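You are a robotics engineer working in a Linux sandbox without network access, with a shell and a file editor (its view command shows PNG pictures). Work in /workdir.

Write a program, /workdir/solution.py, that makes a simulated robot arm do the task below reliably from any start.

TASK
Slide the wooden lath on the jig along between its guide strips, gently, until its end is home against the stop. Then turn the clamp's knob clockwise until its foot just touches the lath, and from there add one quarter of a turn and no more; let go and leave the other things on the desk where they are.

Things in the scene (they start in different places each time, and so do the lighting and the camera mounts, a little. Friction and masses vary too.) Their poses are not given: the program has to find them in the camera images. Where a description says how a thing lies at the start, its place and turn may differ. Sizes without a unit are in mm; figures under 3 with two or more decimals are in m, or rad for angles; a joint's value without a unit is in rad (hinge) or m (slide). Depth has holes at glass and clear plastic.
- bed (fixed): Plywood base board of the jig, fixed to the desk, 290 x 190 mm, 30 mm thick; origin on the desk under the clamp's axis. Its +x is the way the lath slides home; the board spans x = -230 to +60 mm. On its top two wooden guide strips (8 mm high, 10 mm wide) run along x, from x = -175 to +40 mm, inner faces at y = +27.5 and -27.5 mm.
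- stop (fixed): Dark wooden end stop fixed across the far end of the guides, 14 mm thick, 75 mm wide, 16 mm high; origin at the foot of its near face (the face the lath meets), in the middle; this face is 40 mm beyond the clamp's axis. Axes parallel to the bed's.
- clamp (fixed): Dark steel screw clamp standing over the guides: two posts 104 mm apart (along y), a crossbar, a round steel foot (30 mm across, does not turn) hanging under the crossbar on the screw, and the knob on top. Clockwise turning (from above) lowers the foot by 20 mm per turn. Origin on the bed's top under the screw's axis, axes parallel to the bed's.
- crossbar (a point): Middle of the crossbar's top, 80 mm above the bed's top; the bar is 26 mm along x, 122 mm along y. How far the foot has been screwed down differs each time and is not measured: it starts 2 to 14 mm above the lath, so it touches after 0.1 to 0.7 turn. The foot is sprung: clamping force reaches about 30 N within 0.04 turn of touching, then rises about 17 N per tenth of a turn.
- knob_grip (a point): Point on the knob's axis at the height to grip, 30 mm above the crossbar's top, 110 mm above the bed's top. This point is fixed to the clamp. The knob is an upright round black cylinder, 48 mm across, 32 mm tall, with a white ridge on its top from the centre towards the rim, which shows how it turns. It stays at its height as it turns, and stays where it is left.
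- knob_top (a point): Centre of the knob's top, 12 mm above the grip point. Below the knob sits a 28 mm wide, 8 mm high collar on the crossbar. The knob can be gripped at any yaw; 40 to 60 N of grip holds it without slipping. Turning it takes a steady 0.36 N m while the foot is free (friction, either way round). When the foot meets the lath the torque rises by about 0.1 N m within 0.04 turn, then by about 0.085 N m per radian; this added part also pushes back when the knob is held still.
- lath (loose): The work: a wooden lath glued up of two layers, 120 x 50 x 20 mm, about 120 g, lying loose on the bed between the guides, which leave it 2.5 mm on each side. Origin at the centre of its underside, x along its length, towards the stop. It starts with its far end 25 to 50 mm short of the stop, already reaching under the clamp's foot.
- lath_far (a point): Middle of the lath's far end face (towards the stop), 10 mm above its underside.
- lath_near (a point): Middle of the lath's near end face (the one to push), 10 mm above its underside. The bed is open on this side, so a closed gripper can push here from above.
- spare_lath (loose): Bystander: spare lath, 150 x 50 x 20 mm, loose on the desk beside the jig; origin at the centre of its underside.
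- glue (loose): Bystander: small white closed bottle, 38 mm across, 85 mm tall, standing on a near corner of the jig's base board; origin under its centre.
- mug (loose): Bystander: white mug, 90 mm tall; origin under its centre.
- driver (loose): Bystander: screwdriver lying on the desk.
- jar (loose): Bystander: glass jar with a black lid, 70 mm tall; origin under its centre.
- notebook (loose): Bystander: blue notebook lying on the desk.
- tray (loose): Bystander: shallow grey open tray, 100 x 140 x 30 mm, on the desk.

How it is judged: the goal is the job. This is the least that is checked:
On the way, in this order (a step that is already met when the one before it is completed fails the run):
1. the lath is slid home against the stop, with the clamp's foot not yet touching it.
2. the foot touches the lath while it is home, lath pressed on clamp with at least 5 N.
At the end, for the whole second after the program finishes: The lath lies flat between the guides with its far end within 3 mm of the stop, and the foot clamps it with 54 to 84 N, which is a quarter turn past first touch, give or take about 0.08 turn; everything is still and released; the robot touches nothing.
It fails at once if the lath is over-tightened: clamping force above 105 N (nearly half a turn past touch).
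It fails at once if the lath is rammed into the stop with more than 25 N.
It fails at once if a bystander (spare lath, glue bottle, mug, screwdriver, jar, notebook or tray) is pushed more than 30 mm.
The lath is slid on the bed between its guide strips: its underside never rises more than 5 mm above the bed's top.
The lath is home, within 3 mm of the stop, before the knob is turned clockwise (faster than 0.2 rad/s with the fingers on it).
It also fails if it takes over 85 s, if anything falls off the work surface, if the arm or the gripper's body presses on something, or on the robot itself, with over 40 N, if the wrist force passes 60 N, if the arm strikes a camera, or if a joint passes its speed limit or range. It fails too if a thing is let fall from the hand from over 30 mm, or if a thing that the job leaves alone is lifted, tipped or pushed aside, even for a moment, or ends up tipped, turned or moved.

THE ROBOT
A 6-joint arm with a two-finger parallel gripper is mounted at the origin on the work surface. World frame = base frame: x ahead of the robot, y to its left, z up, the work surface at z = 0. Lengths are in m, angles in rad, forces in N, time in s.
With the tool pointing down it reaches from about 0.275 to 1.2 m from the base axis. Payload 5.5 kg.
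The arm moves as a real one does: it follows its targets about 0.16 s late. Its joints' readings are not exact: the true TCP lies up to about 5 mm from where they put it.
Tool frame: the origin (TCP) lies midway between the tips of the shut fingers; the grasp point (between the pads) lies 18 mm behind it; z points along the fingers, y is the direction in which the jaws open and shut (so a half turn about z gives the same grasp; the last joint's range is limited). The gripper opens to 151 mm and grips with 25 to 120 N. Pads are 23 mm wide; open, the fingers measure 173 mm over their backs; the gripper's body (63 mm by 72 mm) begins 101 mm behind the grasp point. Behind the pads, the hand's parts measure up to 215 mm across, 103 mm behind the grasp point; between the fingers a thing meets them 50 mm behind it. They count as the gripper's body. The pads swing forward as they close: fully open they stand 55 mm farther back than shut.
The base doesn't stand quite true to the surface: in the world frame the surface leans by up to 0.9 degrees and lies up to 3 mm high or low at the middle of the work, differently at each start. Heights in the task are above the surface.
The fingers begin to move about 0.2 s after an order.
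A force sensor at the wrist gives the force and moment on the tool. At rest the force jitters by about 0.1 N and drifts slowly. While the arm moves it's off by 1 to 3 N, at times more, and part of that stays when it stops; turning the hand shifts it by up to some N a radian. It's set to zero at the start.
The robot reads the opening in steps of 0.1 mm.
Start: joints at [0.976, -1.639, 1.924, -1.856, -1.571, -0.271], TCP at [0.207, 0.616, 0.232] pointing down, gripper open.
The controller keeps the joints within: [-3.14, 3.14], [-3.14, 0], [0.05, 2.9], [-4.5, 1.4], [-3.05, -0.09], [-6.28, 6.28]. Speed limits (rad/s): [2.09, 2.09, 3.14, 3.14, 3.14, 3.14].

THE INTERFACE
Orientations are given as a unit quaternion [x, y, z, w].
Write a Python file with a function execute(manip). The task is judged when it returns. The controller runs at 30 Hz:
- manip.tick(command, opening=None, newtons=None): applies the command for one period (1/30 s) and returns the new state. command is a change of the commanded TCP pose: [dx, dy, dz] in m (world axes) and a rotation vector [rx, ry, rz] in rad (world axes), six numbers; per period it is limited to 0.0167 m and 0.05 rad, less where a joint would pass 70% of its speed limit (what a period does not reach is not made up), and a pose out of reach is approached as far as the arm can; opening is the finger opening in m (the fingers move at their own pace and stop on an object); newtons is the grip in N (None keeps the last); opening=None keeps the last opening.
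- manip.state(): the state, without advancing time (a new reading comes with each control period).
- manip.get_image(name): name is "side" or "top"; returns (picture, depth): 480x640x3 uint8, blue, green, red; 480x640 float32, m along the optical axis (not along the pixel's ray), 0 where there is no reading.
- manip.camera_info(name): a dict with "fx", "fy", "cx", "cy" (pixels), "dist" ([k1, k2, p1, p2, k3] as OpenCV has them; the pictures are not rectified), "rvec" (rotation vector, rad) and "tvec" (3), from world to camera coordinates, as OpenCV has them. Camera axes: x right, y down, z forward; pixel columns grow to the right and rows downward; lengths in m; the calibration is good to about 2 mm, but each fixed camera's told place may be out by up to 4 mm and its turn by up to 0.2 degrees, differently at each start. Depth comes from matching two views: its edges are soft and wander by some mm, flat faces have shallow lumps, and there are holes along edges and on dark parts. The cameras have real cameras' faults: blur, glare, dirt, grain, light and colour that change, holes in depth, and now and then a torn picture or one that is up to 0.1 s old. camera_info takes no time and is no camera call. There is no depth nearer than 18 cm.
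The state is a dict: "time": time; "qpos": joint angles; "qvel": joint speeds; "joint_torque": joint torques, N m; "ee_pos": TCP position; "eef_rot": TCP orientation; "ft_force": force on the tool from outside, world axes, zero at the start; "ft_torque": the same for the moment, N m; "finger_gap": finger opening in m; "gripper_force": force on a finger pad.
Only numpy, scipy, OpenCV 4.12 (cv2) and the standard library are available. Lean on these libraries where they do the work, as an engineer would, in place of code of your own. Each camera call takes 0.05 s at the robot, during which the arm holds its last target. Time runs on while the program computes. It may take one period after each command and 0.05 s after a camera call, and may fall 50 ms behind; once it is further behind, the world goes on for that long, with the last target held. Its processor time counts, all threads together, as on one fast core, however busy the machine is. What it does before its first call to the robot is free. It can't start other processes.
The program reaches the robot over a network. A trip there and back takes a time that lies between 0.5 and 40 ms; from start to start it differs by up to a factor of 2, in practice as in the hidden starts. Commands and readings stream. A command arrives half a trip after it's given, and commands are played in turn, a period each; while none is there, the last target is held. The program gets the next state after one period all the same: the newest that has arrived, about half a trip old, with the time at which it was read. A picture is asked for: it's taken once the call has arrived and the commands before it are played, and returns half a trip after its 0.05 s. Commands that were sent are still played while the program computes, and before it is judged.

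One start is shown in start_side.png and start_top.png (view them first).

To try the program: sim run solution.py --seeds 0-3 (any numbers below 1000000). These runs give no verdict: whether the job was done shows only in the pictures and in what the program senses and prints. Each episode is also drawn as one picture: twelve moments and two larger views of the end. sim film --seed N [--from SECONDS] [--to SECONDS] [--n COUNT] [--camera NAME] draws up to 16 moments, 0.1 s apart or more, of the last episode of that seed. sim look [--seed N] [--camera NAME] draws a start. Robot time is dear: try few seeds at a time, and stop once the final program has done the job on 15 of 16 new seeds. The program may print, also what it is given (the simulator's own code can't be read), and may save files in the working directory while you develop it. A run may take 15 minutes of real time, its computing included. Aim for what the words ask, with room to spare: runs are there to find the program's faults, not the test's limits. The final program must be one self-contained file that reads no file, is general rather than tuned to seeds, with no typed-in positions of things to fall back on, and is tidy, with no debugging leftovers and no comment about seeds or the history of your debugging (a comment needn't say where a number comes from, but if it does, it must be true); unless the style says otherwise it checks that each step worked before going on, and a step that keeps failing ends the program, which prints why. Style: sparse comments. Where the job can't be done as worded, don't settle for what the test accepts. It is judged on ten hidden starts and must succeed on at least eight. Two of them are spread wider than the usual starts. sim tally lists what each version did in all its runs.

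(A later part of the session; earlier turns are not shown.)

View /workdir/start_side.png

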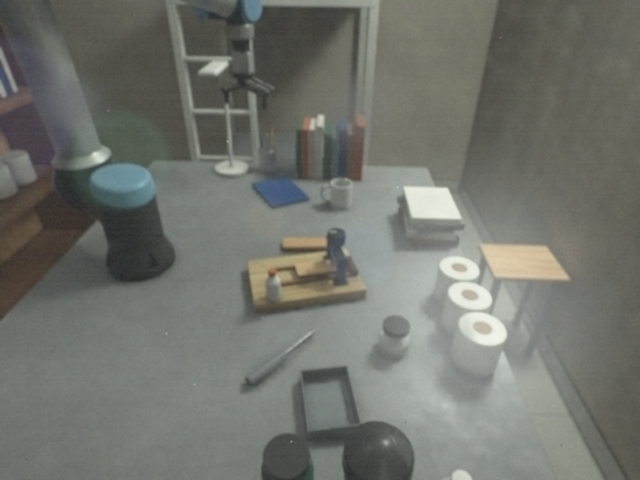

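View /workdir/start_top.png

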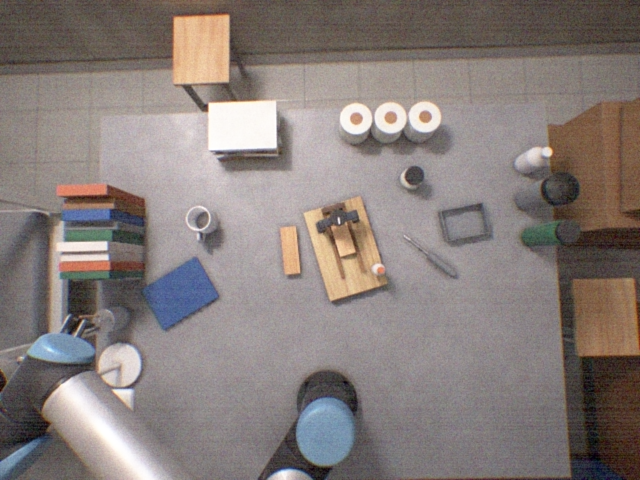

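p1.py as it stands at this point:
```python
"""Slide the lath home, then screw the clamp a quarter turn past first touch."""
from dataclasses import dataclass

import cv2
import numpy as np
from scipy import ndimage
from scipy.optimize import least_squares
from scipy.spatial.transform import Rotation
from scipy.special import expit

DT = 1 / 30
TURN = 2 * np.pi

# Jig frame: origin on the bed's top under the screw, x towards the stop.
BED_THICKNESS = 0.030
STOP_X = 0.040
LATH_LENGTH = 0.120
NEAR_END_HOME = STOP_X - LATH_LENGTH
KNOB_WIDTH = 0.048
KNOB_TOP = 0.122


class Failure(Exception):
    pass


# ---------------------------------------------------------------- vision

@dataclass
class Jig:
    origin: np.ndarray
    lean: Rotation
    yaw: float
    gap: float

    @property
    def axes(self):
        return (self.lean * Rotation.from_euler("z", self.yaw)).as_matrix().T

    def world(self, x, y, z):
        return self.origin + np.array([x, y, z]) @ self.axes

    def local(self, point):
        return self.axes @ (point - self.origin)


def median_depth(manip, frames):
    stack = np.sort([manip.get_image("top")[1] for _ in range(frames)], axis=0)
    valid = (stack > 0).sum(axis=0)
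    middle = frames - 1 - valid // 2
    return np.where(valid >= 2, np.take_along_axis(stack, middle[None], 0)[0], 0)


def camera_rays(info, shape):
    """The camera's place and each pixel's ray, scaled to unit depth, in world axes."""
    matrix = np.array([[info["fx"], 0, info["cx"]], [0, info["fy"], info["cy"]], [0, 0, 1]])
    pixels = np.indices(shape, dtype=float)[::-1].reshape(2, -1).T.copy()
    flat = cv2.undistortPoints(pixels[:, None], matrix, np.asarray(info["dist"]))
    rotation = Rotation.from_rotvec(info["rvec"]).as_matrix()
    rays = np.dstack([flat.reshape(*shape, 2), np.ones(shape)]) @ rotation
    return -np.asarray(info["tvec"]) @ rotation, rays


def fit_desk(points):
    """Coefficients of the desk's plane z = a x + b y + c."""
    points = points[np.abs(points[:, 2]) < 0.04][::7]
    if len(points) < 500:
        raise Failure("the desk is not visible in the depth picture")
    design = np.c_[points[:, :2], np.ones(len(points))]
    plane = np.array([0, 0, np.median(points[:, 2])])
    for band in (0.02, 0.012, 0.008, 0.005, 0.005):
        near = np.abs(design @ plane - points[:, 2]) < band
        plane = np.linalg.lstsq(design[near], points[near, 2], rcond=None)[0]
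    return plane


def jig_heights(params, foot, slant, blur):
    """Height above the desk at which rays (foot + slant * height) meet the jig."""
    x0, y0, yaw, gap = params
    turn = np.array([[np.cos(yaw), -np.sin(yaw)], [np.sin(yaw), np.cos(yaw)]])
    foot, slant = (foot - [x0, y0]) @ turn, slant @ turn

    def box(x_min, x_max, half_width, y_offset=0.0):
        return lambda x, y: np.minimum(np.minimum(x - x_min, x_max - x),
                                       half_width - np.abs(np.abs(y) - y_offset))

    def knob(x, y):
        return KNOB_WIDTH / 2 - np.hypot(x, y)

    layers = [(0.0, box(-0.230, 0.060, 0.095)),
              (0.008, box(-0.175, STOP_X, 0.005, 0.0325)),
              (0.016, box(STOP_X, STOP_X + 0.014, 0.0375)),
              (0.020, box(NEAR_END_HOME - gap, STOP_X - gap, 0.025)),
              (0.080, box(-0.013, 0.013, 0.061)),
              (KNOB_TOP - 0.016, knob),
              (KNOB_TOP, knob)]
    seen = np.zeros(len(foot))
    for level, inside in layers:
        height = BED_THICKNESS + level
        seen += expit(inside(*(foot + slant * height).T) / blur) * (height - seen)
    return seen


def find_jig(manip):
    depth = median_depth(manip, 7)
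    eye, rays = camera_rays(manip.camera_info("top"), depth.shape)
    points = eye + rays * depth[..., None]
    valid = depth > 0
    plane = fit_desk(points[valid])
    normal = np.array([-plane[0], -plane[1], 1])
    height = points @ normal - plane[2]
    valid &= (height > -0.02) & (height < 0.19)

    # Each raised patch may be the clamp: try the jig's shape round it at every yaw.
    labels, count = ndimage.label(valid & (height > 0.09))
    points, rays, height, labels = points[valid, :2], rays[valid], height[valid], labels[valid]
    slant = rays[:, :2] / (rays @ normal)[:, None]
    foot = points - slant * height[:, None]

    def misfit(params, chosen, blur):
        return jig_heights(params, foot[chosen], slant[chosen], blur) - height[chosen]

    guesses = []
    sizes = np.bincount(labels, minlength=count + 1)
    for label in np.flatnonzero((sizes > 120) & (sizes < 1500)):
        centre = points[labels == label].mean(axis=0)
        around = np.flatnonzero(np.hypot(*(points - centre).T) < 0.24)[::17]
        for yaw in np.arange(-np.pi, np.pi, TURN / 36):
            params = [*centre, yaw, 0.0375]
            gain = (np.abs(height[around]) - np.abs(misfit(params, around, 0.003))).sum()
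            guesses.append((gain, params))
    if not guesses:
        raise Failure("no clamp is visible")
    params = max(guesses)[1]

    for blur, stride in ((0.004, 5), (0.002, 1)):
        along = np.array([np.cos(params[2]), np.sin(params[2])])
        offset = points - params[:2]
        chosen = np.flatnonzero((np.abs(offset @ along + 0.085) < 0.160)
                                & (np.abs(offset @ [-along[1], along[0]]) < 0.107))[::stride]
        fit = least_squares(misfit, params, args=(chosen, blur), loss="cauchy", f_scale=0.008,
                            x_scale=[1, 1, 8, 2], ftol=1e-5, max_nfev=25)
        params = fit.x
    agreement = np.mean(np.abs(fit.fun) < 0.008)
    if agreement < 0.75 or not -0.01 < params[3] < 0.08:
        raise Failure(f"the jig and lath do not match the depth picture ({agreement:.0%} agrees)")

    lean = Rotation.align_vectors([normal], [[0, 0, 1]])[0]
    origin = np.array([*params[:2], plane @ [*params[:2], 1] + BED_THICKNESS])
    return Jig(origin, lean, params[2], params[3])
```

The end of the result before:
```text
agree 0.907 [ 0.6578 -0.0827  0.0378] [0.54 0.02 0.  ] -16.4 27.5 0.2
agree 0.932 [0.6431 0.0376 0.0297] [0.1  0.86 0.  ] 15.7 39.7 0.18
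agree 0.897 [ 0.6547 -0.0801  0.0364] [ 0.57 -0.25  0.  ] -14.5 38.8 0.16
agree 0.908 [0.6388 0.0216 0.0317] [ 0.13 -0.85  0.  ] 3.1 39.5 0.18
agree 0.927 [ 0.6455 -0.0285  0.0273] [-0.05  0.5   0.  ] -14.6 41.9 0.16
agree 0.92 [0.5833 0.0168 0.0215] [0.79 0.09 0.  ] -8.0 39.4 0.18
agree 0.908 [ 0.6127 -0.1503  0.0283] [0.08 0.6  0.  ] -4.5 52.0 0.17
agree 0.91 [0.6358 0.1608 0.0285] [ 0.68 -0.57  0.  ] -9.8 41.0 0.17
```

```bash
cd /workdir; cat > p2.py <<'E'


# ---------------------------------------------------------------- motion

class Arm:
    """Keeps the commanded pose: a position, a lean, and a yaw that does not wrap."""

    def __init__(self, manip):
        self.manip = manip
        self.state = manip.state()
        self.target = self.position.copy()
        self.rotation = Rotation.from_quat(self.state["eef_rot"])
        self.yaw = self.measured_yaw
        self.lean = np.zeros(3)

    @property
    def position(self):
        return np.asarray(self.state["ee_pos"])

    @property
    def force(self):
        return np.asarray(self.state["ft_force"])

    @property
    def measured_yaw(self):
        # Holds while the tool points down.
        return self.state["qpos"][0] - self.state["qpos"][5]

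    def step(self, shift=(0, 0, 0), spin=0.0, opening=None, newtons=None):
        self.target = self.target + shift
        self.yaw += spin
        rotation = Rotation.from_rotvec(self.lean) * Rotation.from_euler("xz", [np.pi, self.yaw])
        command = np.r_[shift, (rotation * self.rotation.inv()).as_rotvec()]
        self.rotation = rotation
        self.state = self.manip.tick(command, opening, newtons)

    def rest(self, seconds):
        """Hold still and return the mean force over the last few periods."""
        forces = []
        for _ in range(round(seconds / DT)):
            self.step()
            forces.append(self.force)
        return np.mean(forces[-4:], axis=0)

    def move(self, goal, yaw=None, lean=None, speed=0.25, guard=20.0):
        """Move smoothly through free space; back off and give up on meeting anything."""
        shift = goal - self.target
        spin = 0.0 if yaw is None else yaw - self.yaw
        tip = 0.0 if lean is None else lean - self.lean
        distance = np.linalg.norm(shift)
        seconds = max(1.57 * distance / speed, 1.57 * abs(spin) / 1.45, 2.2 * distance ** 0.5, 0.2)
        ramp = (1 - np.cos(np.linspace(0, np.pi, int(seconds / DT) + 2))) / 2
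        zero, done = self.force, []
        for share in np.diff(ramp):
            self.lean = self.lean + tip * share
            self.step(shift * share, spin * share)
            done.append(share)
            if np.linalg.norm(self.force - zero) > guard:
                for back in done[:-12:-1]:
                    self.step(-shift * back, -spin * back)
                raise Failure(f"the hand met something unexpected at {self.position.round(3)}")

    def set_fingers(self, opening, newtons=None):
        for _ in range(round(4 / DT)):
            self.step(opening=opening, newtons=newtons)
            if abs(self.state["finger_gap"] - opening) < 0.002:
                return
        raise Failure(f"the fingers did not reach an opening of {opening * 1e3:.0f} mm")
E
cat > log.py <<'E'


_exec = execute
def execute(manip):
    import pickle, sys
    L = []; imgs=[]
    class W:
        def __getattr__(s, n): return getattr(manip, n)
        def get_image(s,n):
            r=manip.get_image(n); imgs.append((len(L),n,r)); return r
        def tick(s, c, o=None, n=None):
            st = manip.tick(c, o, n)
            f=sys._getframe(2)
            L.append((f.f_code.co_name+'<'+f.f_back.f_code.co_name, np.array(c), o, st)); return st
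    try: _exec(W())
    finally:
        key='%.4f'%abs(manip.camera_info('top')['tvec'][0]); print('log',key)
        pickle.dump(dict(L=L,imgs=imgs,info=manip.camera_info('top')), open('data/log_%s.pkl'%key,'wb'))
E
cat > x.py <<'E'

def probe(arm,d,speed,dist,thr):
    z=arm.rest(.5)
    for i in range(int(dist/speed/DT)):
        arm.step(d*speed*DT)
        if -(arm.force-z)@d>thr: break
    p=arm.position; arm.rest(.6); return p
def grip(arm,jig):
    z=arm.rest(.5); o=arm.state['finger_gap']
    for i in range(130):
        jaw=arm.rotation.apply([0,1,0]); f=(arm.force-z)@jaw
        if abs(f)<3:o=max(o-.0004,.040)
        arm.step(jaw*np.clip((f-np.clip(f,-1,1))*.0003,-.006,.006)*DT,opening=o,newtons=25)
    print(jig.local(arm.position),arm.state['finger_gap'])
    return z
def turn(arm,z):
    for i in range(200):
        f=(arm.force-z)
        arm.step(np.clip((f-np.clip(f,-2,2))*.0001,-.003,.003)*DT,-.02*min(1,i/10))
        if i>20 and abs(arm.state['ft_torque'][2])>.62 or np.linalg.norm(f)>35:break
def execute(manip):
    jig=find_jig(manip); arm=Arm(manip); X,Y,Z=jig.axes
    arm.step(opening=0,newtons=40)
    arm.move(arm.target+[.08,-.05,.07])
    x=NEAR_END_HOME-jig.gap-.03
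    arm.move(jig.world(x,0,.2),jig.yaw+np.pi/2,jig.lean.as_rotvec(),speed=.4)
    arm.move(jig.world(x,0,.02),speed=.15)
    p=probe(arm,-Z,.004,.04,4); print('bed',jig.local(p)); jig.origin=jig.origin+Z*jig.local(p)[2]
    arm.move(jig.world(x,0,.007),guard=60)
    arm.move(jig.world(NEAR_END_HOME-.025,0,.007),speed=.025)
    p=probe(arm,X,.003,.03,4); print('home',jig.local(p))
    arm.move(arm.target-X*.015,guard=60)
    arm.move(arm.target+Z*.145)
    arm.step(opening=.08)
    arm.move(jig.world(0,0,.15)); arm.set_fingers(.08)
    arm.move(jig.world(0,0,.091),speed=.06)
    grip(arm,jig); arm.set_fingers(.075)
    arm.move(arm.target,arm.yaw+np.pi/2)
    z=grip(arm,jig); arm.step(opening=.03,newtons=55); arm.rest(.7)
    turn(arm,z); arm.rest(.5); arm.set_fingers(.08); arm.move(arm.target+Z*.08)
E
cat p1.py p2.py x.py log.py > dev.py; sim run dev.py --seeds 0
cat > plot.py <<'E'
import pickle,sys,numpy as np,cv2
def load(k):
    L=pickle.load(open(f'data/log_{k}.pkl','rb'))['L']
    d={n:np.array([l[3][n] for l in L]) for n in L[0][3]}
    d['ph']=np.array([l[0] for l in L]);d['cmd']=np.cumsum([l[1][:3] for l in L],0)+d['ee_pos'][0];d['o']=[l[2] for l in L]
    d['yaw']=d['qpos'][:,0]-d['qpos'][:,5];return d
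def panel(x,Y,title,W=1600,H=260):
    im=np.full((H,W,3),255,np.uint8);Y=np.array(Y).reshape(len(x),-1);lo,hi=Y.min(),Y.max()+1e-9
    fx=lambda v:60+(v-x.min())/np.ptp(x)*(W-70);fy=lambda v:H-20-(v-lo)/(hi-lo)*(H-35)
    def ticks(a,b,n):
        s=(b-a)/n;e=10**np.floor(np.log10(s));s=e*min(m for m in(1,2,5,10) if m*e>=s);return np.arange(np.ceil(a/s)*s,b,s)
    for v in ticks(lo,hi,8):cv2.line(im,(60,int(fy(v))),(W,int(fy(v))),(225,)*3);cv2.putText(im,'%.4g'%round(v,5),(2,int(fy(v))+4),0,.4,0)
    for v in ticks(x.min(),x.max(),W/60):cv2.line(im,(int(fx(v)),0),(int(fx(v)),H-20),(225,)*3);cv2.putText(im,'%.4g'%round(v,5),(int(fx(v))-8,H-5),0,.4,0)
    for y,c in zip(Y.T,[(0,0,220),(0,160,0),(220,0,0),(0,0,0)]):cv2.polylines(im,[np.c_[fx(x),fy(y)].astype(np.int32)],False,c,1,16)
    cv2.putText(im,title,(70,14),0,.5,0);return im
if __name__=='__main__':
    d=load(sys.argv[1]);t=d['time'];m=(t>float(sys.argv[2]))&(t<float(sys.argv[3])) if len(sys.argv)>2 else t>-1
    cv2.imwrite('p.png',np.vstack([panel(t[m],y[m],n) for y,n in[(d['ft_force'],'F'),(d['ft_torque'][:,:2],'Mxy'),(d['ft_torque'][:,2],'Mz'),(np.clip((d['cmd']-d['ee_pos'])*1e3,-3,3),'cmd-pos'),(np.c_[d['finger_gap']*1e3,d['gripper_force']],'gap,grip'),(d['yaw'],'yaw')]]))
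E
python3 plot.py 0.0027; ls pics
```

View /workdir/p.png

```text
seed 0: ran (47.64 s, 0.24 s of it while the program computed)
  peaks (forces smoothed over 0.04 s; joint_speed as a share of its limit): {'wrist_N': 32.87, 'joint_speed': 0.44}
  printed:
    bed [-1.37467890e-01 -5.61373734e-06 -3.12071082e-03]
    home [-8.99569763e-02 -1.07661754e-07  6.96210129e-03]
    [2.00915207e-04 1.17087338e-05 9.12899277e-02] 0.04698
    [ 0.00016491 -0.00171739  0.09156998] 0.047115
    log 0.0027
seed 0 drawn, picture: /workdir/pics/film_9_0.png
1 run
film_9_0.png
```

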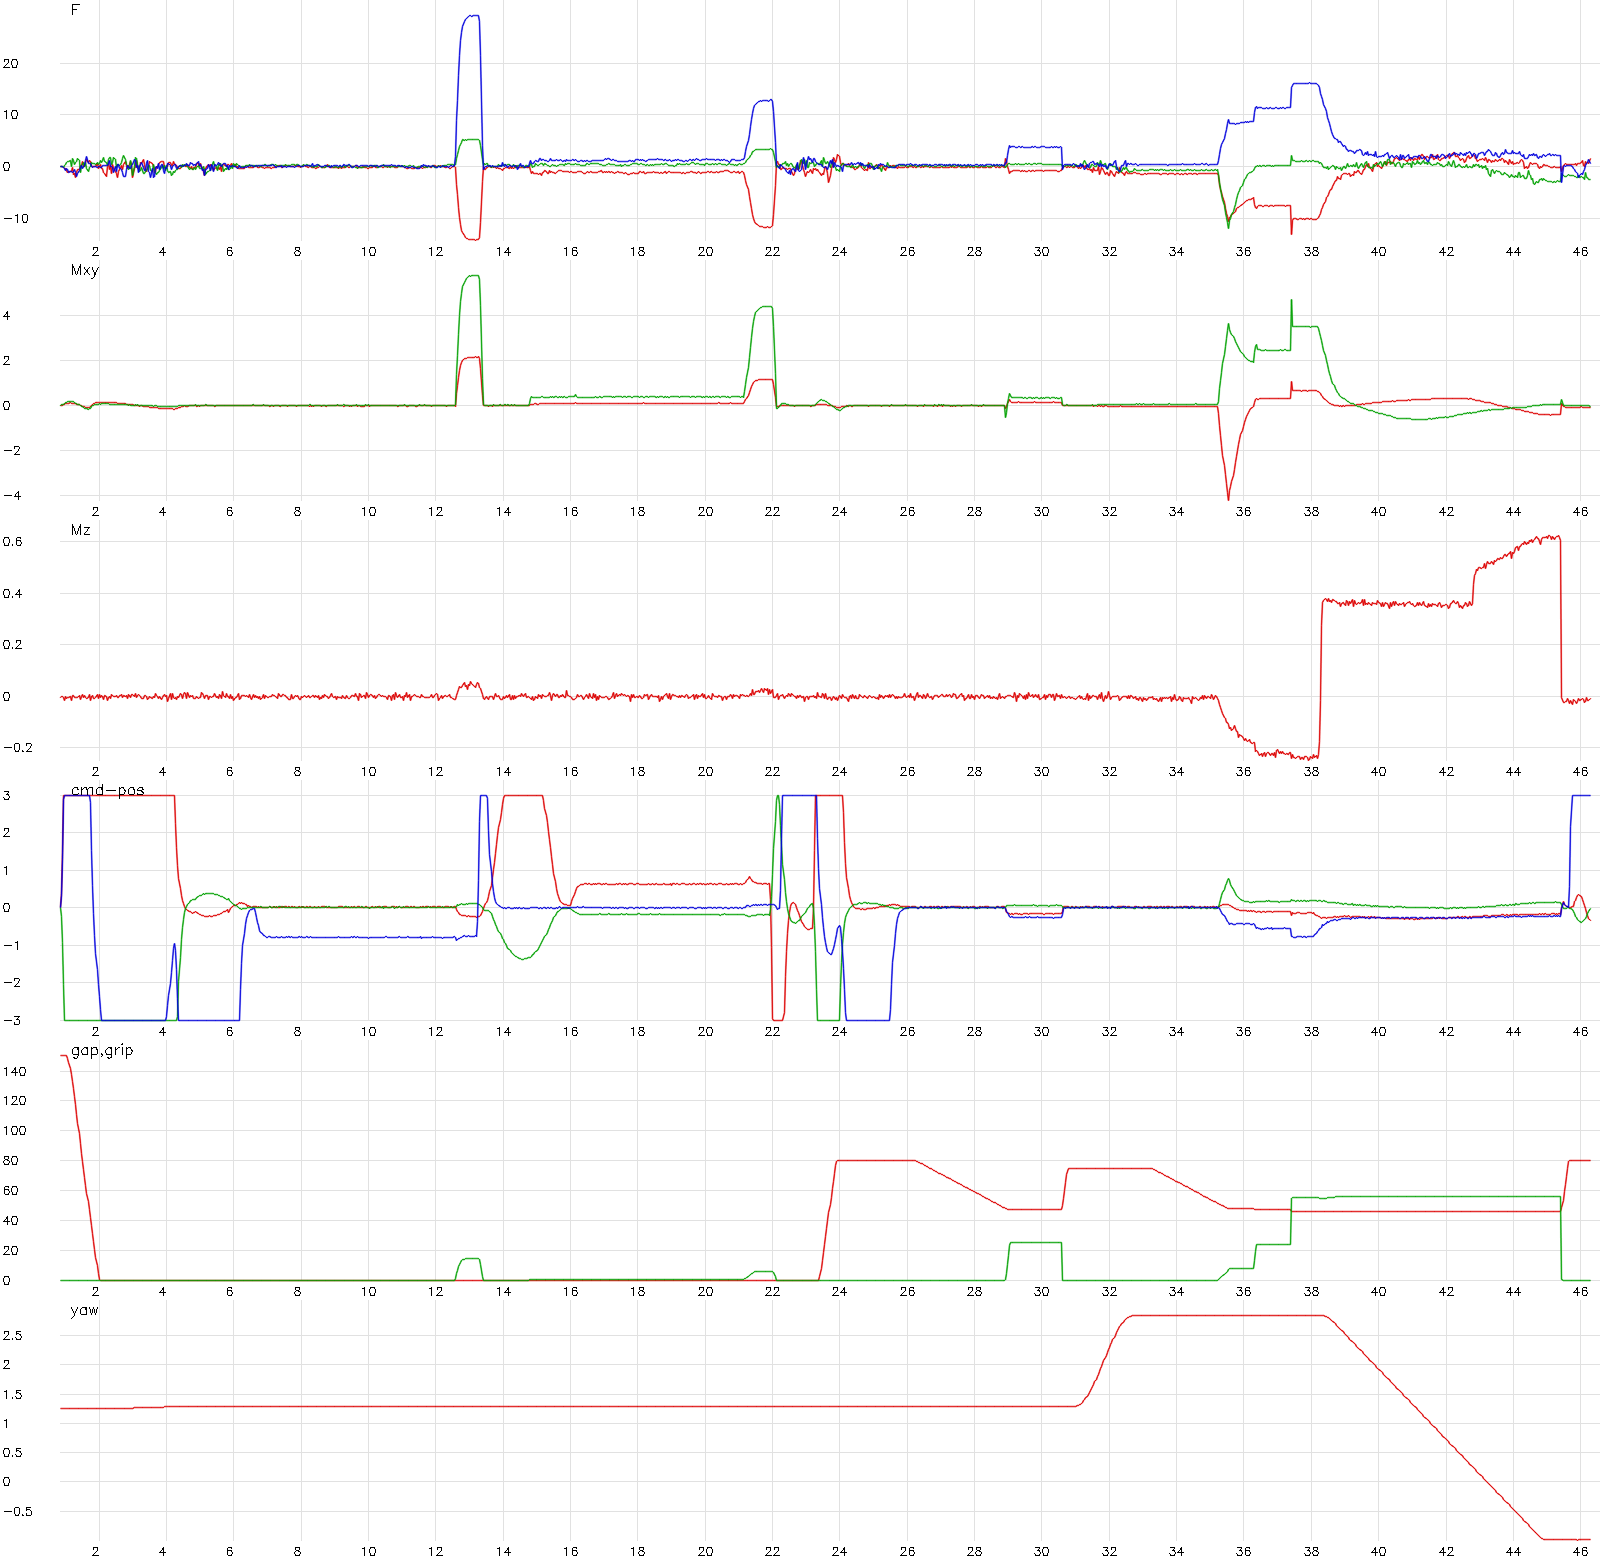

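View /workdir/pics/film_9_0.png

```bash
cd /workdir; python3 -c "
from plot import *
np.set_printoptions(precision=3,suppress=True,linewidth=150)
d=load('0.0027');t=d['time']
for a,b in((12.5,12.95),(14.6,15.1),(21.05,21.7),(42.6,43.3)):
  m=(t>a)&(t<b);print(np.c_[t,d['ee_pos']*1e3,d['ft_force'],d['ft_torque'],d['yaw'],d['gripper_force']][m])
"
```

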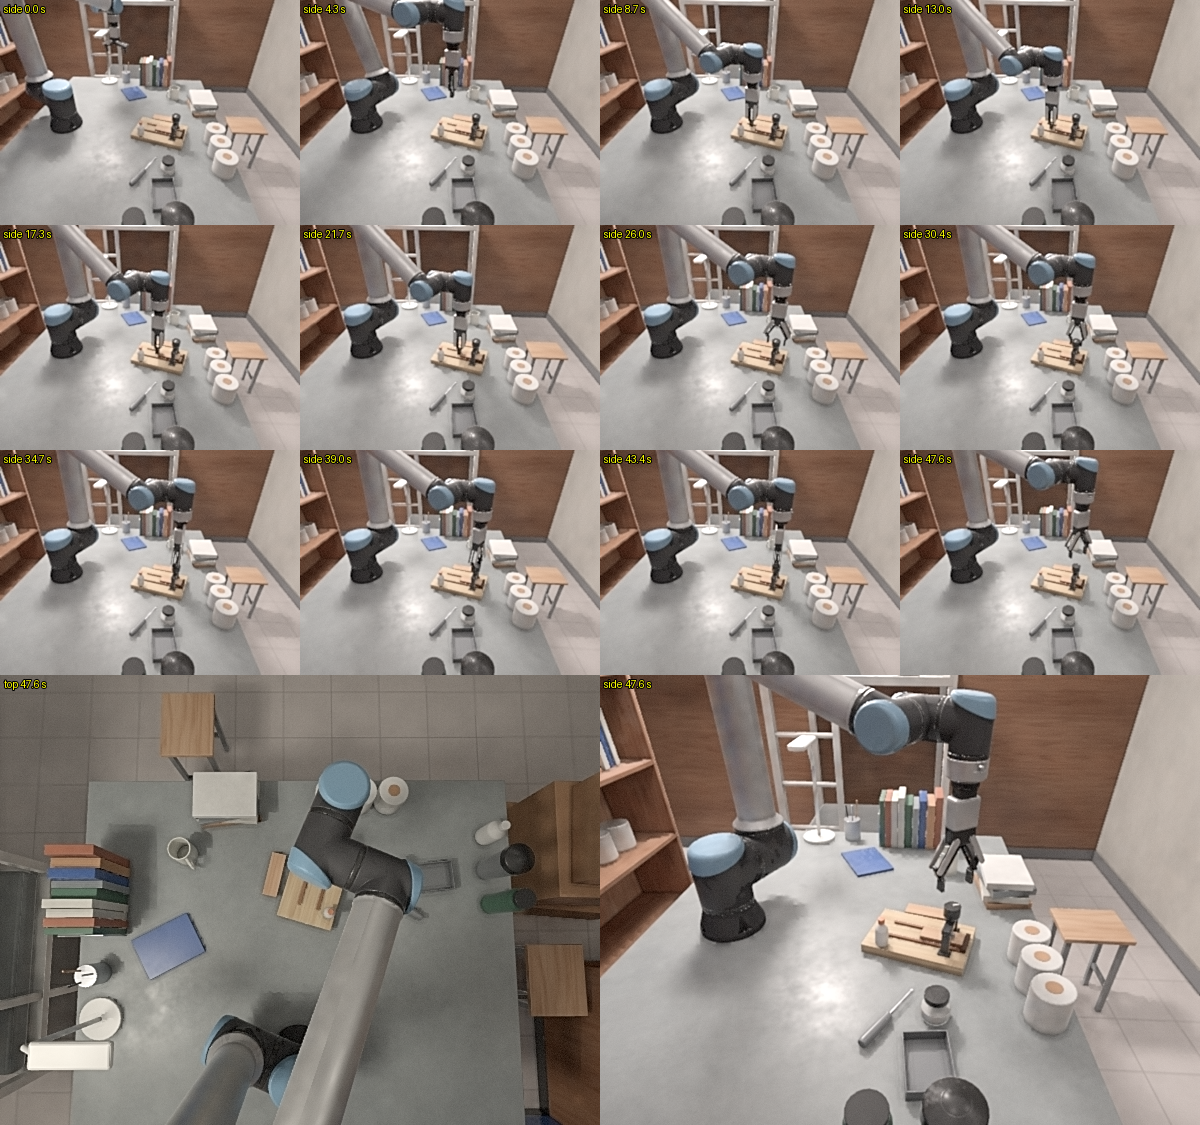

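```text
[[ 12.508 525.895 -43.784  35.387  -0.024   0.46   -0.026  -0.029  -0.015  -0.007   1.284   0.   ]
 [ 12.542 525.884 -43.788  35.245   0.022   0.297   0.147  -0.035  -0.018  -0.011   1.284   0.   ]
 [ 12.575 525.884 -43.778  35.12   -0.238   0.448   1.986  -0.039   0.006  -0.01    1.284   1.252]
 [ 12.608 525.959 -43.813  35.07   -3.438   1.645   8.944   0.535   1.356   0.004   1.284   4.46 ]
 [ 12.642 526.018 -43.852  35.058  -5.476   2.335  12.761   0.865   2.21    0.016   1.284   6.217]
 [ 12.675 526.039 -43.842  35.019  -7.859   3.097  17.574   1.228   3.156   0.028   1.284   8.753]
 [ 12.708 526.093 -43.875  35.011  -9.827   3.796  21.508   1.532   3.994   0.04    1.284  10.65 ]
 [ 12.742 526.091 -43.871  34.98  -11.295   4.292  24.323   1.745   4.592   0.036   1.284  12.044]
 [ 12.775 526.116 -43.879  34.984 -12.359   4.737  25.975   1.884   4.977   0.036   1.284  12.918]
 [ 12.808 526.122 -43.875  34.968 -12.832   5.154  27.173   1.987   5.254   0.044   1.284  13.495]
 [ 12.842 526.11  -43.875  34.947 -13.366   5.059  27.975   2.052   5.435   0.053   1.284  13.864]
 [ 12.875 526.13  -43.87   34.967 -13.711   5.244  28.426   2.068   5.546   0.039   1.284  14.106]
 [ 12.908 526.134 -43.893  34.961 -13.839   5.106  28.628   2.09    5.613   0.041   1.284  14.264]
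 [ 12.942 526.133 -43.871  34.96  -13.966   5.209  28.853   2.116   5.673   0.029   1.284  14.365]]
[[ 14.608 539.966 -48.002  42.021  -0.089  -0.136   0.212  -0.032  -0.001  -0.001   1.284   0.   ]
 [ 14.642 540.753 -48.239  42.03   -0.134  -0.108  -0.195  -0.026   0.001   0.007   1.284   0.   ]
 [ 14.675 541.554 -48.478  42.036  -0.072   0.223  -0.181  -0.028  -0.019   0.012   1.284   0.   ]
 [ 14.708 542.331 -48.691  42.027  -0.215   0.156   0.007  -0.016  -0.001  -0.004   1.284   0.   ]
 [ 14.742 543.1   -48.934  42.02   -0.276  -0.057  -0.084  -0.032  -0.01   -0.      1.284   0.   ]
 [ 14.775 543.888 -49.161  42.037   0.059   0.081   0.628  -0.001   0.072  -0.003   1.284   0.276]
 [ 14.808 544.607 -49.367  42.002  -0.769   0.548   1.126   0.013   0.283  -0.008   1.284   0.363]
 [ 14.842 545.354 -49.584  41.996  -1.352   0.447   0.681   0.035   0.368  -0.012   1.284   0.49 ]
 [ 14.875 546.101 -49.821  41.99   -0.961  -0.108   0.615   0.023   0.324  -0.      1.284   0.434]
 [ 14.908 546.844 -50.029  41.994  -1.378  -0.041   0.647   0.049   0.336  -0.014   1.284   0.468]
 [ 14.942 547.563 -50.242  41.989  -1.315   0.073   1.      0.051   0.343  -0.013   1.284   0.475]
 [ 14.975 548.281 -50.463  41.987  -1.321   0.598   1.106   0.055   0.355   0.001   1.284   0.493]
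 [ 15.008 548.973 -50.657  41.991  -1.353   0.116   0.902   0.047   0.339  -0.007   1.284   0.477]
 [ 15.042 549.66  -50.868  42.009  -1.469   0.254   1.022   0.05    0.335   0.007   1.284   0.482]
 [ 15.075 550.318 -51.052  41.998  -1.293   0.487   1.53    0.065   0.356   0.001   1.284   0.503]]
[[ 21.075 571.068 -57.177  41.94   -0.926   0.446   1.278   0.069   0.362   0.004   1.284   0.518]
 [ 21.108 571.163 -57.192  41.942  -0.932   0.431   1.461   0.088   0.382   0.007   1.284   0.518]
 [ 21.142 571.247 -57.226  41.931  -1.168   0.629   1.426   0.072   0.361   0.004   1.284   0.52 ]
 [ 21.175 571.347 -57.26   41.928  -1.757   0.564   1.756   0.158   0.591   0.004   1.284   0.849]
 [ 21.208 571.408 -57.264  41.922  -2.605   0.846   2.934   0.252   0.915  -0.001   1.284   1.288]
 [ 21.242 571.444 -57.286  41.884  -3.379   1.085   3.824   0.313   1.25    0.005   1.284   1.717]
 [ 21.275 571.497 -57.294  41.877  -4.459   1.54    5.009   0.434   1.657   0.001   1.284   2.29 ]
 [ 21.308 571.534 -57.312  41.887  -5.88    1.77    6.189   0.566   2.112   0.004   1.284   2.905]
 [ 21.342 571.583 -57.323  41.885  -6.896   2.083   7.753   0.703   2.552   0.011   1.284   3.509]
 [ 21.375 571.629 -57.335  41.877  -8.166   2.393   9.184   0.809   3.006   0.005   1.284   4.11 ]
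 [ 21.408 571.662 -57.348  41.87   -9.248   2.948  10.355   0.913   3.406   0.026   1.284   4.667]
 [ 21.442 571.672 -57.346  41.857 -10.014   2.979  11.202   1.017   3.721   0.009   1.284   5.098]
 [ 21.475 571.705 -57.351  41.865 -10.564   3.129  11.833   1.066   3.949   0.008   1.284   5.401]
 [ 21.508 571.706 -57.353  41.851 -11.031   3.29   12.095   1.086   4.107   0.019   1.284   5.604]
 [ 21.542 571.734 -57.371  41.87  -11.251   3.24   12.474   1.103   4.196   0.019   1.284   5.74 ]
 [ 21.575 571.721 -57.357  41.853 -11.33    3.359  12.561   1.131   4.267   0.024   1.284   5.83 ]
 [ 21.608 571.725 -57.36   41.859 -11.544   3.356  12.62    1.136   4.307   0.016   1.284   5.889]
 [ 21.642 571.72  -57.366  41.842 -11.594   3.373  12.709   1.152   4.352   0.025   1.284   5.928]
 [ 21.675 571.734 -57.365  41.852 -11.634   3.284  12.67    1.149   4.359   0.03    1.284   5.952]]
[[ 42.608 657.69  -85.087 126.609   1.636   0.322   2.717   0.282  -0.352   0.359   0.364  56.221]
 [ 42.642 657.705 -85.081 126.627   1.868  -0.212   2.463   0.286  -0.349   0.35    0.344  56.222]
 [ 42.675 657.701 -85.085 126.63    2.115  -0.14    2.735   0.27   -0.362   0.351   0.324  56.224]
 [ 42.708 657.704 -85.095 126.625   1.619  -0.038   2.902   0.275  -0.337   0.37    0.304  56.226]
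 [ 42.742 657.711 -85.088 126.636   1.774  -0.203   2.421   0.276  -0.361   0.352   0.284  56.227]
 [ 42.775 657.707 -85.088 126.612   2.113  -0.112   1.997   0.262  -0.346   0.361   0.264  56.224]
 [ 42.808 657.7   -85.083 126.612   2.269   0.423   2.468   0.257  -0.336   0.436   0.244  56.202]
 [ 42.842 657.717 -85.086 126.624   2.177  -0.009   2.525   0.23   -0.331   0.468   0.224  56.198]
 [ 42.875 657.711 -85.09  126.614   1.655   0.375   2.291   0.217  -0.323   0.477   0.204  56.191]
 [ 42.908 657.717 -85.09  126.621   1.405   0.35    1.589   0.19   -0.308   0.493   0.184  56.185]
 [ 42.942 657.721 -85.091 126.614   1.017   0.159   1.966   0.21   -0.291   0.49    0.164  56.181]
 [ 42.975 657.723 -85.104 126.629   1.254   0.348   2.479   0.191  -0.273   0.501   0.144  56.182]
 [ 43.008 657.715 -85.099 126.606   1.348  -0.101   2.591   0.184  -0.274   0.502   0.124  56.185]
 [ 43.042 657.719 -85.097 126.611   1.393   0.145   2.71    0.164  -0.256   0.495   0.104  56.187]
 [ 43.075 657.73  -85.114 126.616   1.58   -0.377   2.801   0.164  -0.266   0.5     0.084  56.189]
 [ 43.108 657.717 -85.108 126.602   1.292  -0.007   2.625   0.144  -0.242   0.5     0.064  56.19 ]
 [ 43.142 657.721 -85.101 126.607   1.169  -0.145   2.188   0.132  -0.25    0.515   0.044  56.191]
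 [ 43.175 657.724 -85.11  126.612   1.676   0.147   2.432   0.138  -0.223   0.498   0.024  56.191]
 [ 43.208 657.729 -85.113 126.616   1.278  -0.521   2.84    0.115  -0.226   0.511   0.004  56.191]
 [ 43.242 657.728 -85.112 126.61    0.812  -0.398   2.885   0.127  -0.231   0.523  -0.016  56.191]
 [ 43.275 657.741 -85.111 126.625   1.353  -1.361   3.289   0.103  -0.212   0.514  -0.036  56.191]]
```

```bash
cd /workdir; python3 - <<'E'
s=open('p1.py').read()
s=s.replace('''KNOB_TOP = 0.122
''','''KNOB_TOP = 0.122

FINGER_THICKNESS = 0.011
TCP_HOME = NEAR_END_HOME - FINGER_THICKNESS
PUSH_HEIGHT = 0.007
GRIP_HEIGHT = 0.091
CLEAR_HEIGHT = 0.150
GRIP_FORCE = 55
SIGHT_ERROR = 0.014
''')
s=s.replace('''    origin = np.array([*params[:2], plane @ [*params[:2], 1] + BED_THICKNESS])
''','''    # The depth's bias can exceed the desk's own height error.
    desk = np.clip(plane @ [*params[:2], 1], -0.003, 0.003)
    origin = np.array([*params[:2], desk + BED_THICKNESS])
''')
open('p1.py','w').write(s)
s=open('p2.py').read()
s=s.replace('''    def set_fingers(''','''    def recoil(self, direction):
        """Cancel the motion still to come, so that a contact's force stops building."""
        self.step(self.position + 0.003 * direction - self.target)
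        self.rest(0.3)

    def give_way(self, zero):
        """A small shift that relieves the force on the hand."""
        load = self.force - zero
        load -= np.clip(load, -1.5, 1.5)
        return np.clip(load * [1.2e-4, 1.2e-4, 0.7e-4], -0.003, 0.003) * DT

    def set_fingers(''')
open('p2.py','w').write(s)
E
cat > p3.py <<'E'


# ---------------------------------------------------------------- the lath

def pushing_yaw(jig):
    """Jaws along the guides, clear of the bottle, with wrist travel left for the screw."""
    wanted = np.arctan2(jig.origin[1], jig.origin[0]) + 2.4
    yaw = jig.yaw + np.pi / 2
    return yaw + np.pi * round((wanted - yaw) / np.pi)


def touch_bed(arm, jig):
    """Lower the shut fingers onto the bed and correct the jig's height."""
    up = jig.axes[2]
    zero = arm.rest(0.4)
    while arm.state["gripper_force"] < 0.4 and (arm.force - zero) @ up < 4:
        if jig.local(arm.position)[2] < -SIGHT_ERROR:
            raise Failure("the fingers did not find the bed")
        arm.step(-up * 0.003 * DT)
    jig.origin = jig.world(0, 0, jig.local(arm.position)[2])
    arm.recoil(up)


def push_to_stop(arm, jig):
    """Push until the lath resists; return where the TCP then was."""
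    along, _, up = jig.axes
    arm.move(jig.world(jig.local(arm.target)[0], 0, PUSH_HEIGHT))
    zero = arm.rest(0.4)
    while arm.state["gripper_force"] < 2.2 and (zero - arm.force) @ along < 7:
        left = TCP_HOME - jig.local(arm.target)[0]
        if left < -SIGHT_ERROR - 0.004:
            raise Failure("the lath did not meet the stop")
        speed = np.interp(left, [0.010, 0.030], [0.003, 0.018])
        # Climbing slightly keeps the finger's friction from pinning the lath to the bed.
        arm.step((along + 0.02 * up) * speed * DT)
    reached = arm.position
    arm.recoil(-along)
    short = TCP_HOME - jig.local(reached)[0]
    if short > SIGHT_ERROR:
        raise Failure(f"the lath stuck {short * 1e3:.0f} mm short of the stop")
    return reached


def seat_lath(arm, jig):
    """Slide the lath home and confirm it against the knob's axis; ends astride the knob."""
    yaw = pushing_yaw(jig)
    behind = TCP_HOME - jig.gap - SIGHT_ERROR - 0.006
    arm.step(opening=0.0, newtons=40)
    arm.move(jig.world(behind, 0, CLEAR_HEIGHT + 0.03), yaw, jig.lean.as_rotvec(), speed=0.4)
    arm.set_fingers(0.0)
    arm.move(jig.world(behind, 0, 0.035), speed=0.18)
    arm.move(jig.world(behind, 0, SIGHT_ERROR), speed=0.03, guard=10)
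    touch_bed(arm, jig)
    reached = attempt(3, push_to_stop, arm, jig)

    arm.move(arm.target - 0.012 * jig.axes[0])
    rise(arm, jig)
    arm.step(opening=KNOB_WIDTH + 2 * SIGHT_ERROR + 0.008, newtons=25)
    arm.move(jig.world(jig.local(reached)[0] - TCP_HOME, 0, CLEAR_HEIGHT), yaw + np.pi / 2)
    arm.move(arm.target - (CLEAR_HEIGHT - GRIP_HEIGHT) * jig.axes[2], speed=0.06, guard=12)
    centre_on_knob(arm)
    arm.set_fingers(KNOB_WIDTH + 2 * SIGHT_ERROR)
    arm.move(arm.target, yaw)
    centre_on_knob(arm)
    jig.origin = jig.world(*jig.local(arm.target)[:2], 0)

    jig.gap = TCP_HOME - jig.local(reached)[0]
    if not -0.004 < jig.gap < 0.002:
        let_go(arm, jig)
        raise Failure(f"the lath's end measures {jig.gap * 1e3:.1f} mm short of the stop")
    print(f"Lath home: measured gap to the stop {jig.gap * 1e3:.1f} mm.")


# ---------------------------------------------------------------- the knob

def centre_on_knob(arm):
    """Close slowly; the opening at which a pad touches tells how far off the knob is."""
    jaws = arm.rotation.apply([0, 1, 0])
    zero = arm.rest(0.4)
    opening = arm.state["finger_gap"]
    for _ in range(4):
        while arm.state["gripper_force"] < 1.0 and abs((arm.force - zero) @ jaws) < 4:
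            if opening < KNOB_WIDTH - 0.012:
                raise Failure("the knob is not between the fingers")
            opening -= 0.012 * DT
            arm.step(opening=opening)
        offset = (arm.state["finger_gap"] - KNOB_WIDTH) / 2
        if offset < 0.0004:
            return
        side = np.sign((arm.force - zero) @ jaws)
        arm.step(opening=arm.state["finger_gap"] + 0.002)
        arm.move(arm.target + side * offset * jaws, guard=30)
        opening = KNOB_WIDTH + 0.004
        arm.set_fingers(opening)
        zero = arm.rest(0.4)
    raise Failure("the hand could not be centred on the knob")


def grip_knob(arm):
    """Grip without straining the wrist; return the unloaded force reading."""
    arm.set_fingers(KNOB_WIDTH + 0.004)
    zero = arm.rest(0.5)
    for opening in np.linspace(KNOB_WIDTH + 0.004, KNOB_WIDTH - 0.008, 24):
        arm.step(arm.give_way(zero), opening=opening, newtons=25)
    for _ in range(30):
        arm.step(arm.give_way(zero), opening=KNOB_WIDTH - 0.018, newtons=GRIP_FORCE)
    if not holds_knob(arm):
        raise Failure("the fingers did not get hold of the knob")
    return zero


def holds_knob(arm):
    return (abs(arm.state["finger_gap"] - KNOB_WIDTH) < 0.005
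            and arm.state["gripper_force"] > 0.6 * GRIP_FORCE)


def find_touch(angles, torques):
    """If the torque has just stepped up: the angle at which it did and its level before."""
    angles, torques = np.array(angles), np.array(torques)
    before = (angles > max(0.1, angles[-1] - 0.9)) & (angles < angles[-1] - 0.2)
    if before.sum() < 5:
        return None
    free = np.median(torques[before])
    if np.median(torques[-7:]) < free + 0.055:
        return None
    last_free = np.flatnonzero(ndimage.median_filter(torques, 3) < free + 0.025)[-1]
    return angles[last_free], free


def tighten(arm, jig, zero):
    """Turn clockwise until the torque shows the touch, then a quarter turn more."""
    up = jig.axes[2]
    ordered_start, measured_start = arm.yaw, arm.measured_yaw
    angles, torques, touch, speed = [], [], None, 0.0
    while True:
        angles.append(measured_start - arm.measured_yaw)
        torques.append(arm.state["ft_torque"] @ up)
        # A rise that does not last was not the touch.
        if touch is None or np.median(torques[-9:]) < touch[1] + 0.03:
            touch = find_touch(angles, torques)
        goal = touch[0] + TURN / 4 if touch else 0.85 * TURN
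        left = goal - (ordered_start - arm.yaw)
        if left < 0.002:
            break
        if not holds_knob(arm):
            raise Failure("the grip on the knob was lost")
        if np.linalg.norm(arm.force - zero) > 35 or np.median(torques[-5:]) > 0.9:
            raise Failure("the knob resists far more than it should")
        speed = min(speed + 2.0 * DT, 0.6, np.sqrt(3.0 * left))
        arm.step(arm.give_way(zero), -min(speed * DT, left))
    if touch is None:
        raise Failure("the foot did not touch the lath within 0.85 turn")

    added = np.median(torques[-7:]) - touch[1]
    arm.rest(0.5)
    past = measured_start - arm.measured_yaw - touch[0]
    print(f"Touch after {touch[0] / TURN:.3f} turn at {touch[1]:.2f} N m; "
          f"then {past / TURN:.3f} turn, torque up {added:.2f} N m.")
    if added < 0.14 or abs(past / TURN - 0.25) > 0.03:
        raise Failure("the clamp did not tighten as a quarter turn should")


# ---------------------------------------------------------------- the job

def rise(arm, jig):
    x, y, z = jig.local(arm.target)
    arm.move(jig.world(x, y, max(z, CLEAR_HEIGHT)))


def let_go(arm, jig):
    if np.hypot(*jig.local(arm.target)[:2]) < KNOB_WIDTH:
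        arm.set_fingers(0.085)
    rise(arm, jig)


def attempt(times, action, *args):
    for _ in range(times - 1):
        try:
            return action(*args)
        except Failure as why:
            print(f"Trying again: {why}.")
    return action(*args)


def execute(manip):
    try:
        jig = attempt(3, find_jig, manip)
        arm = Arm(manip)
        towards = (jig.origin - arm.target) * [1, 1, 0]
        arm.step(opening=0.0, newtons=40)
        arm.move(arm.target + 0.1 * towards + [0.05, 0, 0.07])
        try:
            attempt(2, seat_lath, arm, jig)
            tighten(arm, jig, attempt(2, grip_knob, arm))
        finally:
            let_go(arm, jig)
            arm.rest(0.5)
        print("Done.")
    except Failure as why:
        print(f"Stopped: {why}.")
E
python3 - <<'E'
s=open('/workdir/p3.py').read()
s=s.replace('''        let_go(arm, jig)
        raise Failure(f"the lath's end''','''        raise Failure(f"the lath's end''')
s=s.replace('''- 0.006
    arm.step(opening=0.0''','''- 0.006
    let_go(arm, jig)
    arm.step(opening=0.0''')
open('/workdir/p3.py','w').write(s)
E
cat > rev.py <<'E'

_t=tighten
def tighten(arm,jig,zero):
    _t(arm,jig,zero)
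    for i in range(110): arm.step(arm.give_way(zero),.02*min(1,i/10))
E
cat > vis.py <<'E'

_e0=execute
_fj=find_jig
def find_jig(m):
    global J,O
    J=_fj(m);O=J.origin.copy();print(J.origin.round(4),round(J.yaw,3),'gap',round(J.gap,4));return J
def execute(m):
    _e0(m); print('t',m.state()['time'],'sight err',(J.local(O)*1e3).round(1))
    a=Arm(m);a.move(np.array([.35,.5,.3]),speed=.45);a.rest(.3);find_jig(m)
E
cat p1.py p2.py p3.py > solution.py; cat solution.py rev.py log.py > dev.py; sim run dev.py --seeds 1;  cat solution.py vis.py log.py > dev2.py; sim run dev2.py --seeds 5-7; python3 plot.py 0.0155
```

View /workdir/p.png

```text
seed 1: ran (57.05 s, 0.19 s of it while the program computed)
  peaks (forces smoothed over 0.04 s; joint_speed as a share of its limit): {'wrist_N': 21.32, 'joint_speed': 0.44}
  printed:
    Lath home: measured gap to the stop -0.8 mm.
    Touch after 0.675 turn at 0.34 N m; then 0.250 turn, torque up 0.31 N m.
    Done.
    log 0.0155
seed 1 drawn, picture: /workdir/pics/film_10_1.png
1 run
seed 5: ran (48.86 s, 0.39 s of it while the program computed)
  peaks (forces smoothed over 0.04 s; joint_speed as a share of its limit): {'wrist_N': 15.23, 'joint_speed': 0.44}
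  printed:
    [0.5833 0.0168 0.027 ] -0.14 gap 0.0394
    Lath home: measured gap to the stop -0.4 mm.
    Touch after 0.223 turn at 0.37 N m; then 0.250 turn, torque up 0.26 N m.
    Done.
    t 44.45 sight err [ 0.4 -1.9 -4.5]
    [0.5832 0.0167 0.027 ] -0.143 gap -0.0025
    log 0.0033
seed 6: ran (49.98 s, 0.38 s of it while the program computed)
  peaks (forces smoothed over 0.04 s; joint_speed as a share of its limit): {'wrist_N': 18.25, 'joint_speed': 0.47}
  printed:
    [ 0.6127 -0.1503  0.0283] -0.078 gap 0.052
    Lath home: measured gap to the stop -0.4 mm.
    Touch after 0.128 turn at 0.36 N m; then 0.250 turn, torque up 0.33 N m.
    Done.
    t 45.0917 sight err [-0.7 -0.4 -5.2]
    [ 0.6121 -0.15    0.0283] -0.074 gap 0.0005
    log 0.0109
seed 7: ran (48.5 s, 0.43 s of it while the program computed)
  peaks (forces smoothed over 0.04 s; joint_speed as a share of its limit): {'wrist_N': 15.11, 'joint_speed': 0.45}
  printed:
    [0.6358 0.1608 0.0285] -0.171 gap 0.041
    Lath home: measured gap to the stop 0.0 mm.
    Touch after 0.481 turn at 0.35 N m; then 0.250 turn, torque up 0.31 N m.
    Done.
    t 44.3917 sight err [-0.4 -2.3 -9. ]
    [0.6357 0.1607 0.0285] -0.173 gap -0.0007
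    log 0.0062
seed 5 drawn, picture: /workdir/pics/film_13_5.png
seed 6 drawn, picture: /workdir/pics/film_13_6.png
seed 7 drawn, picture: /workdir/pics/film_13_7.png
3 run
```

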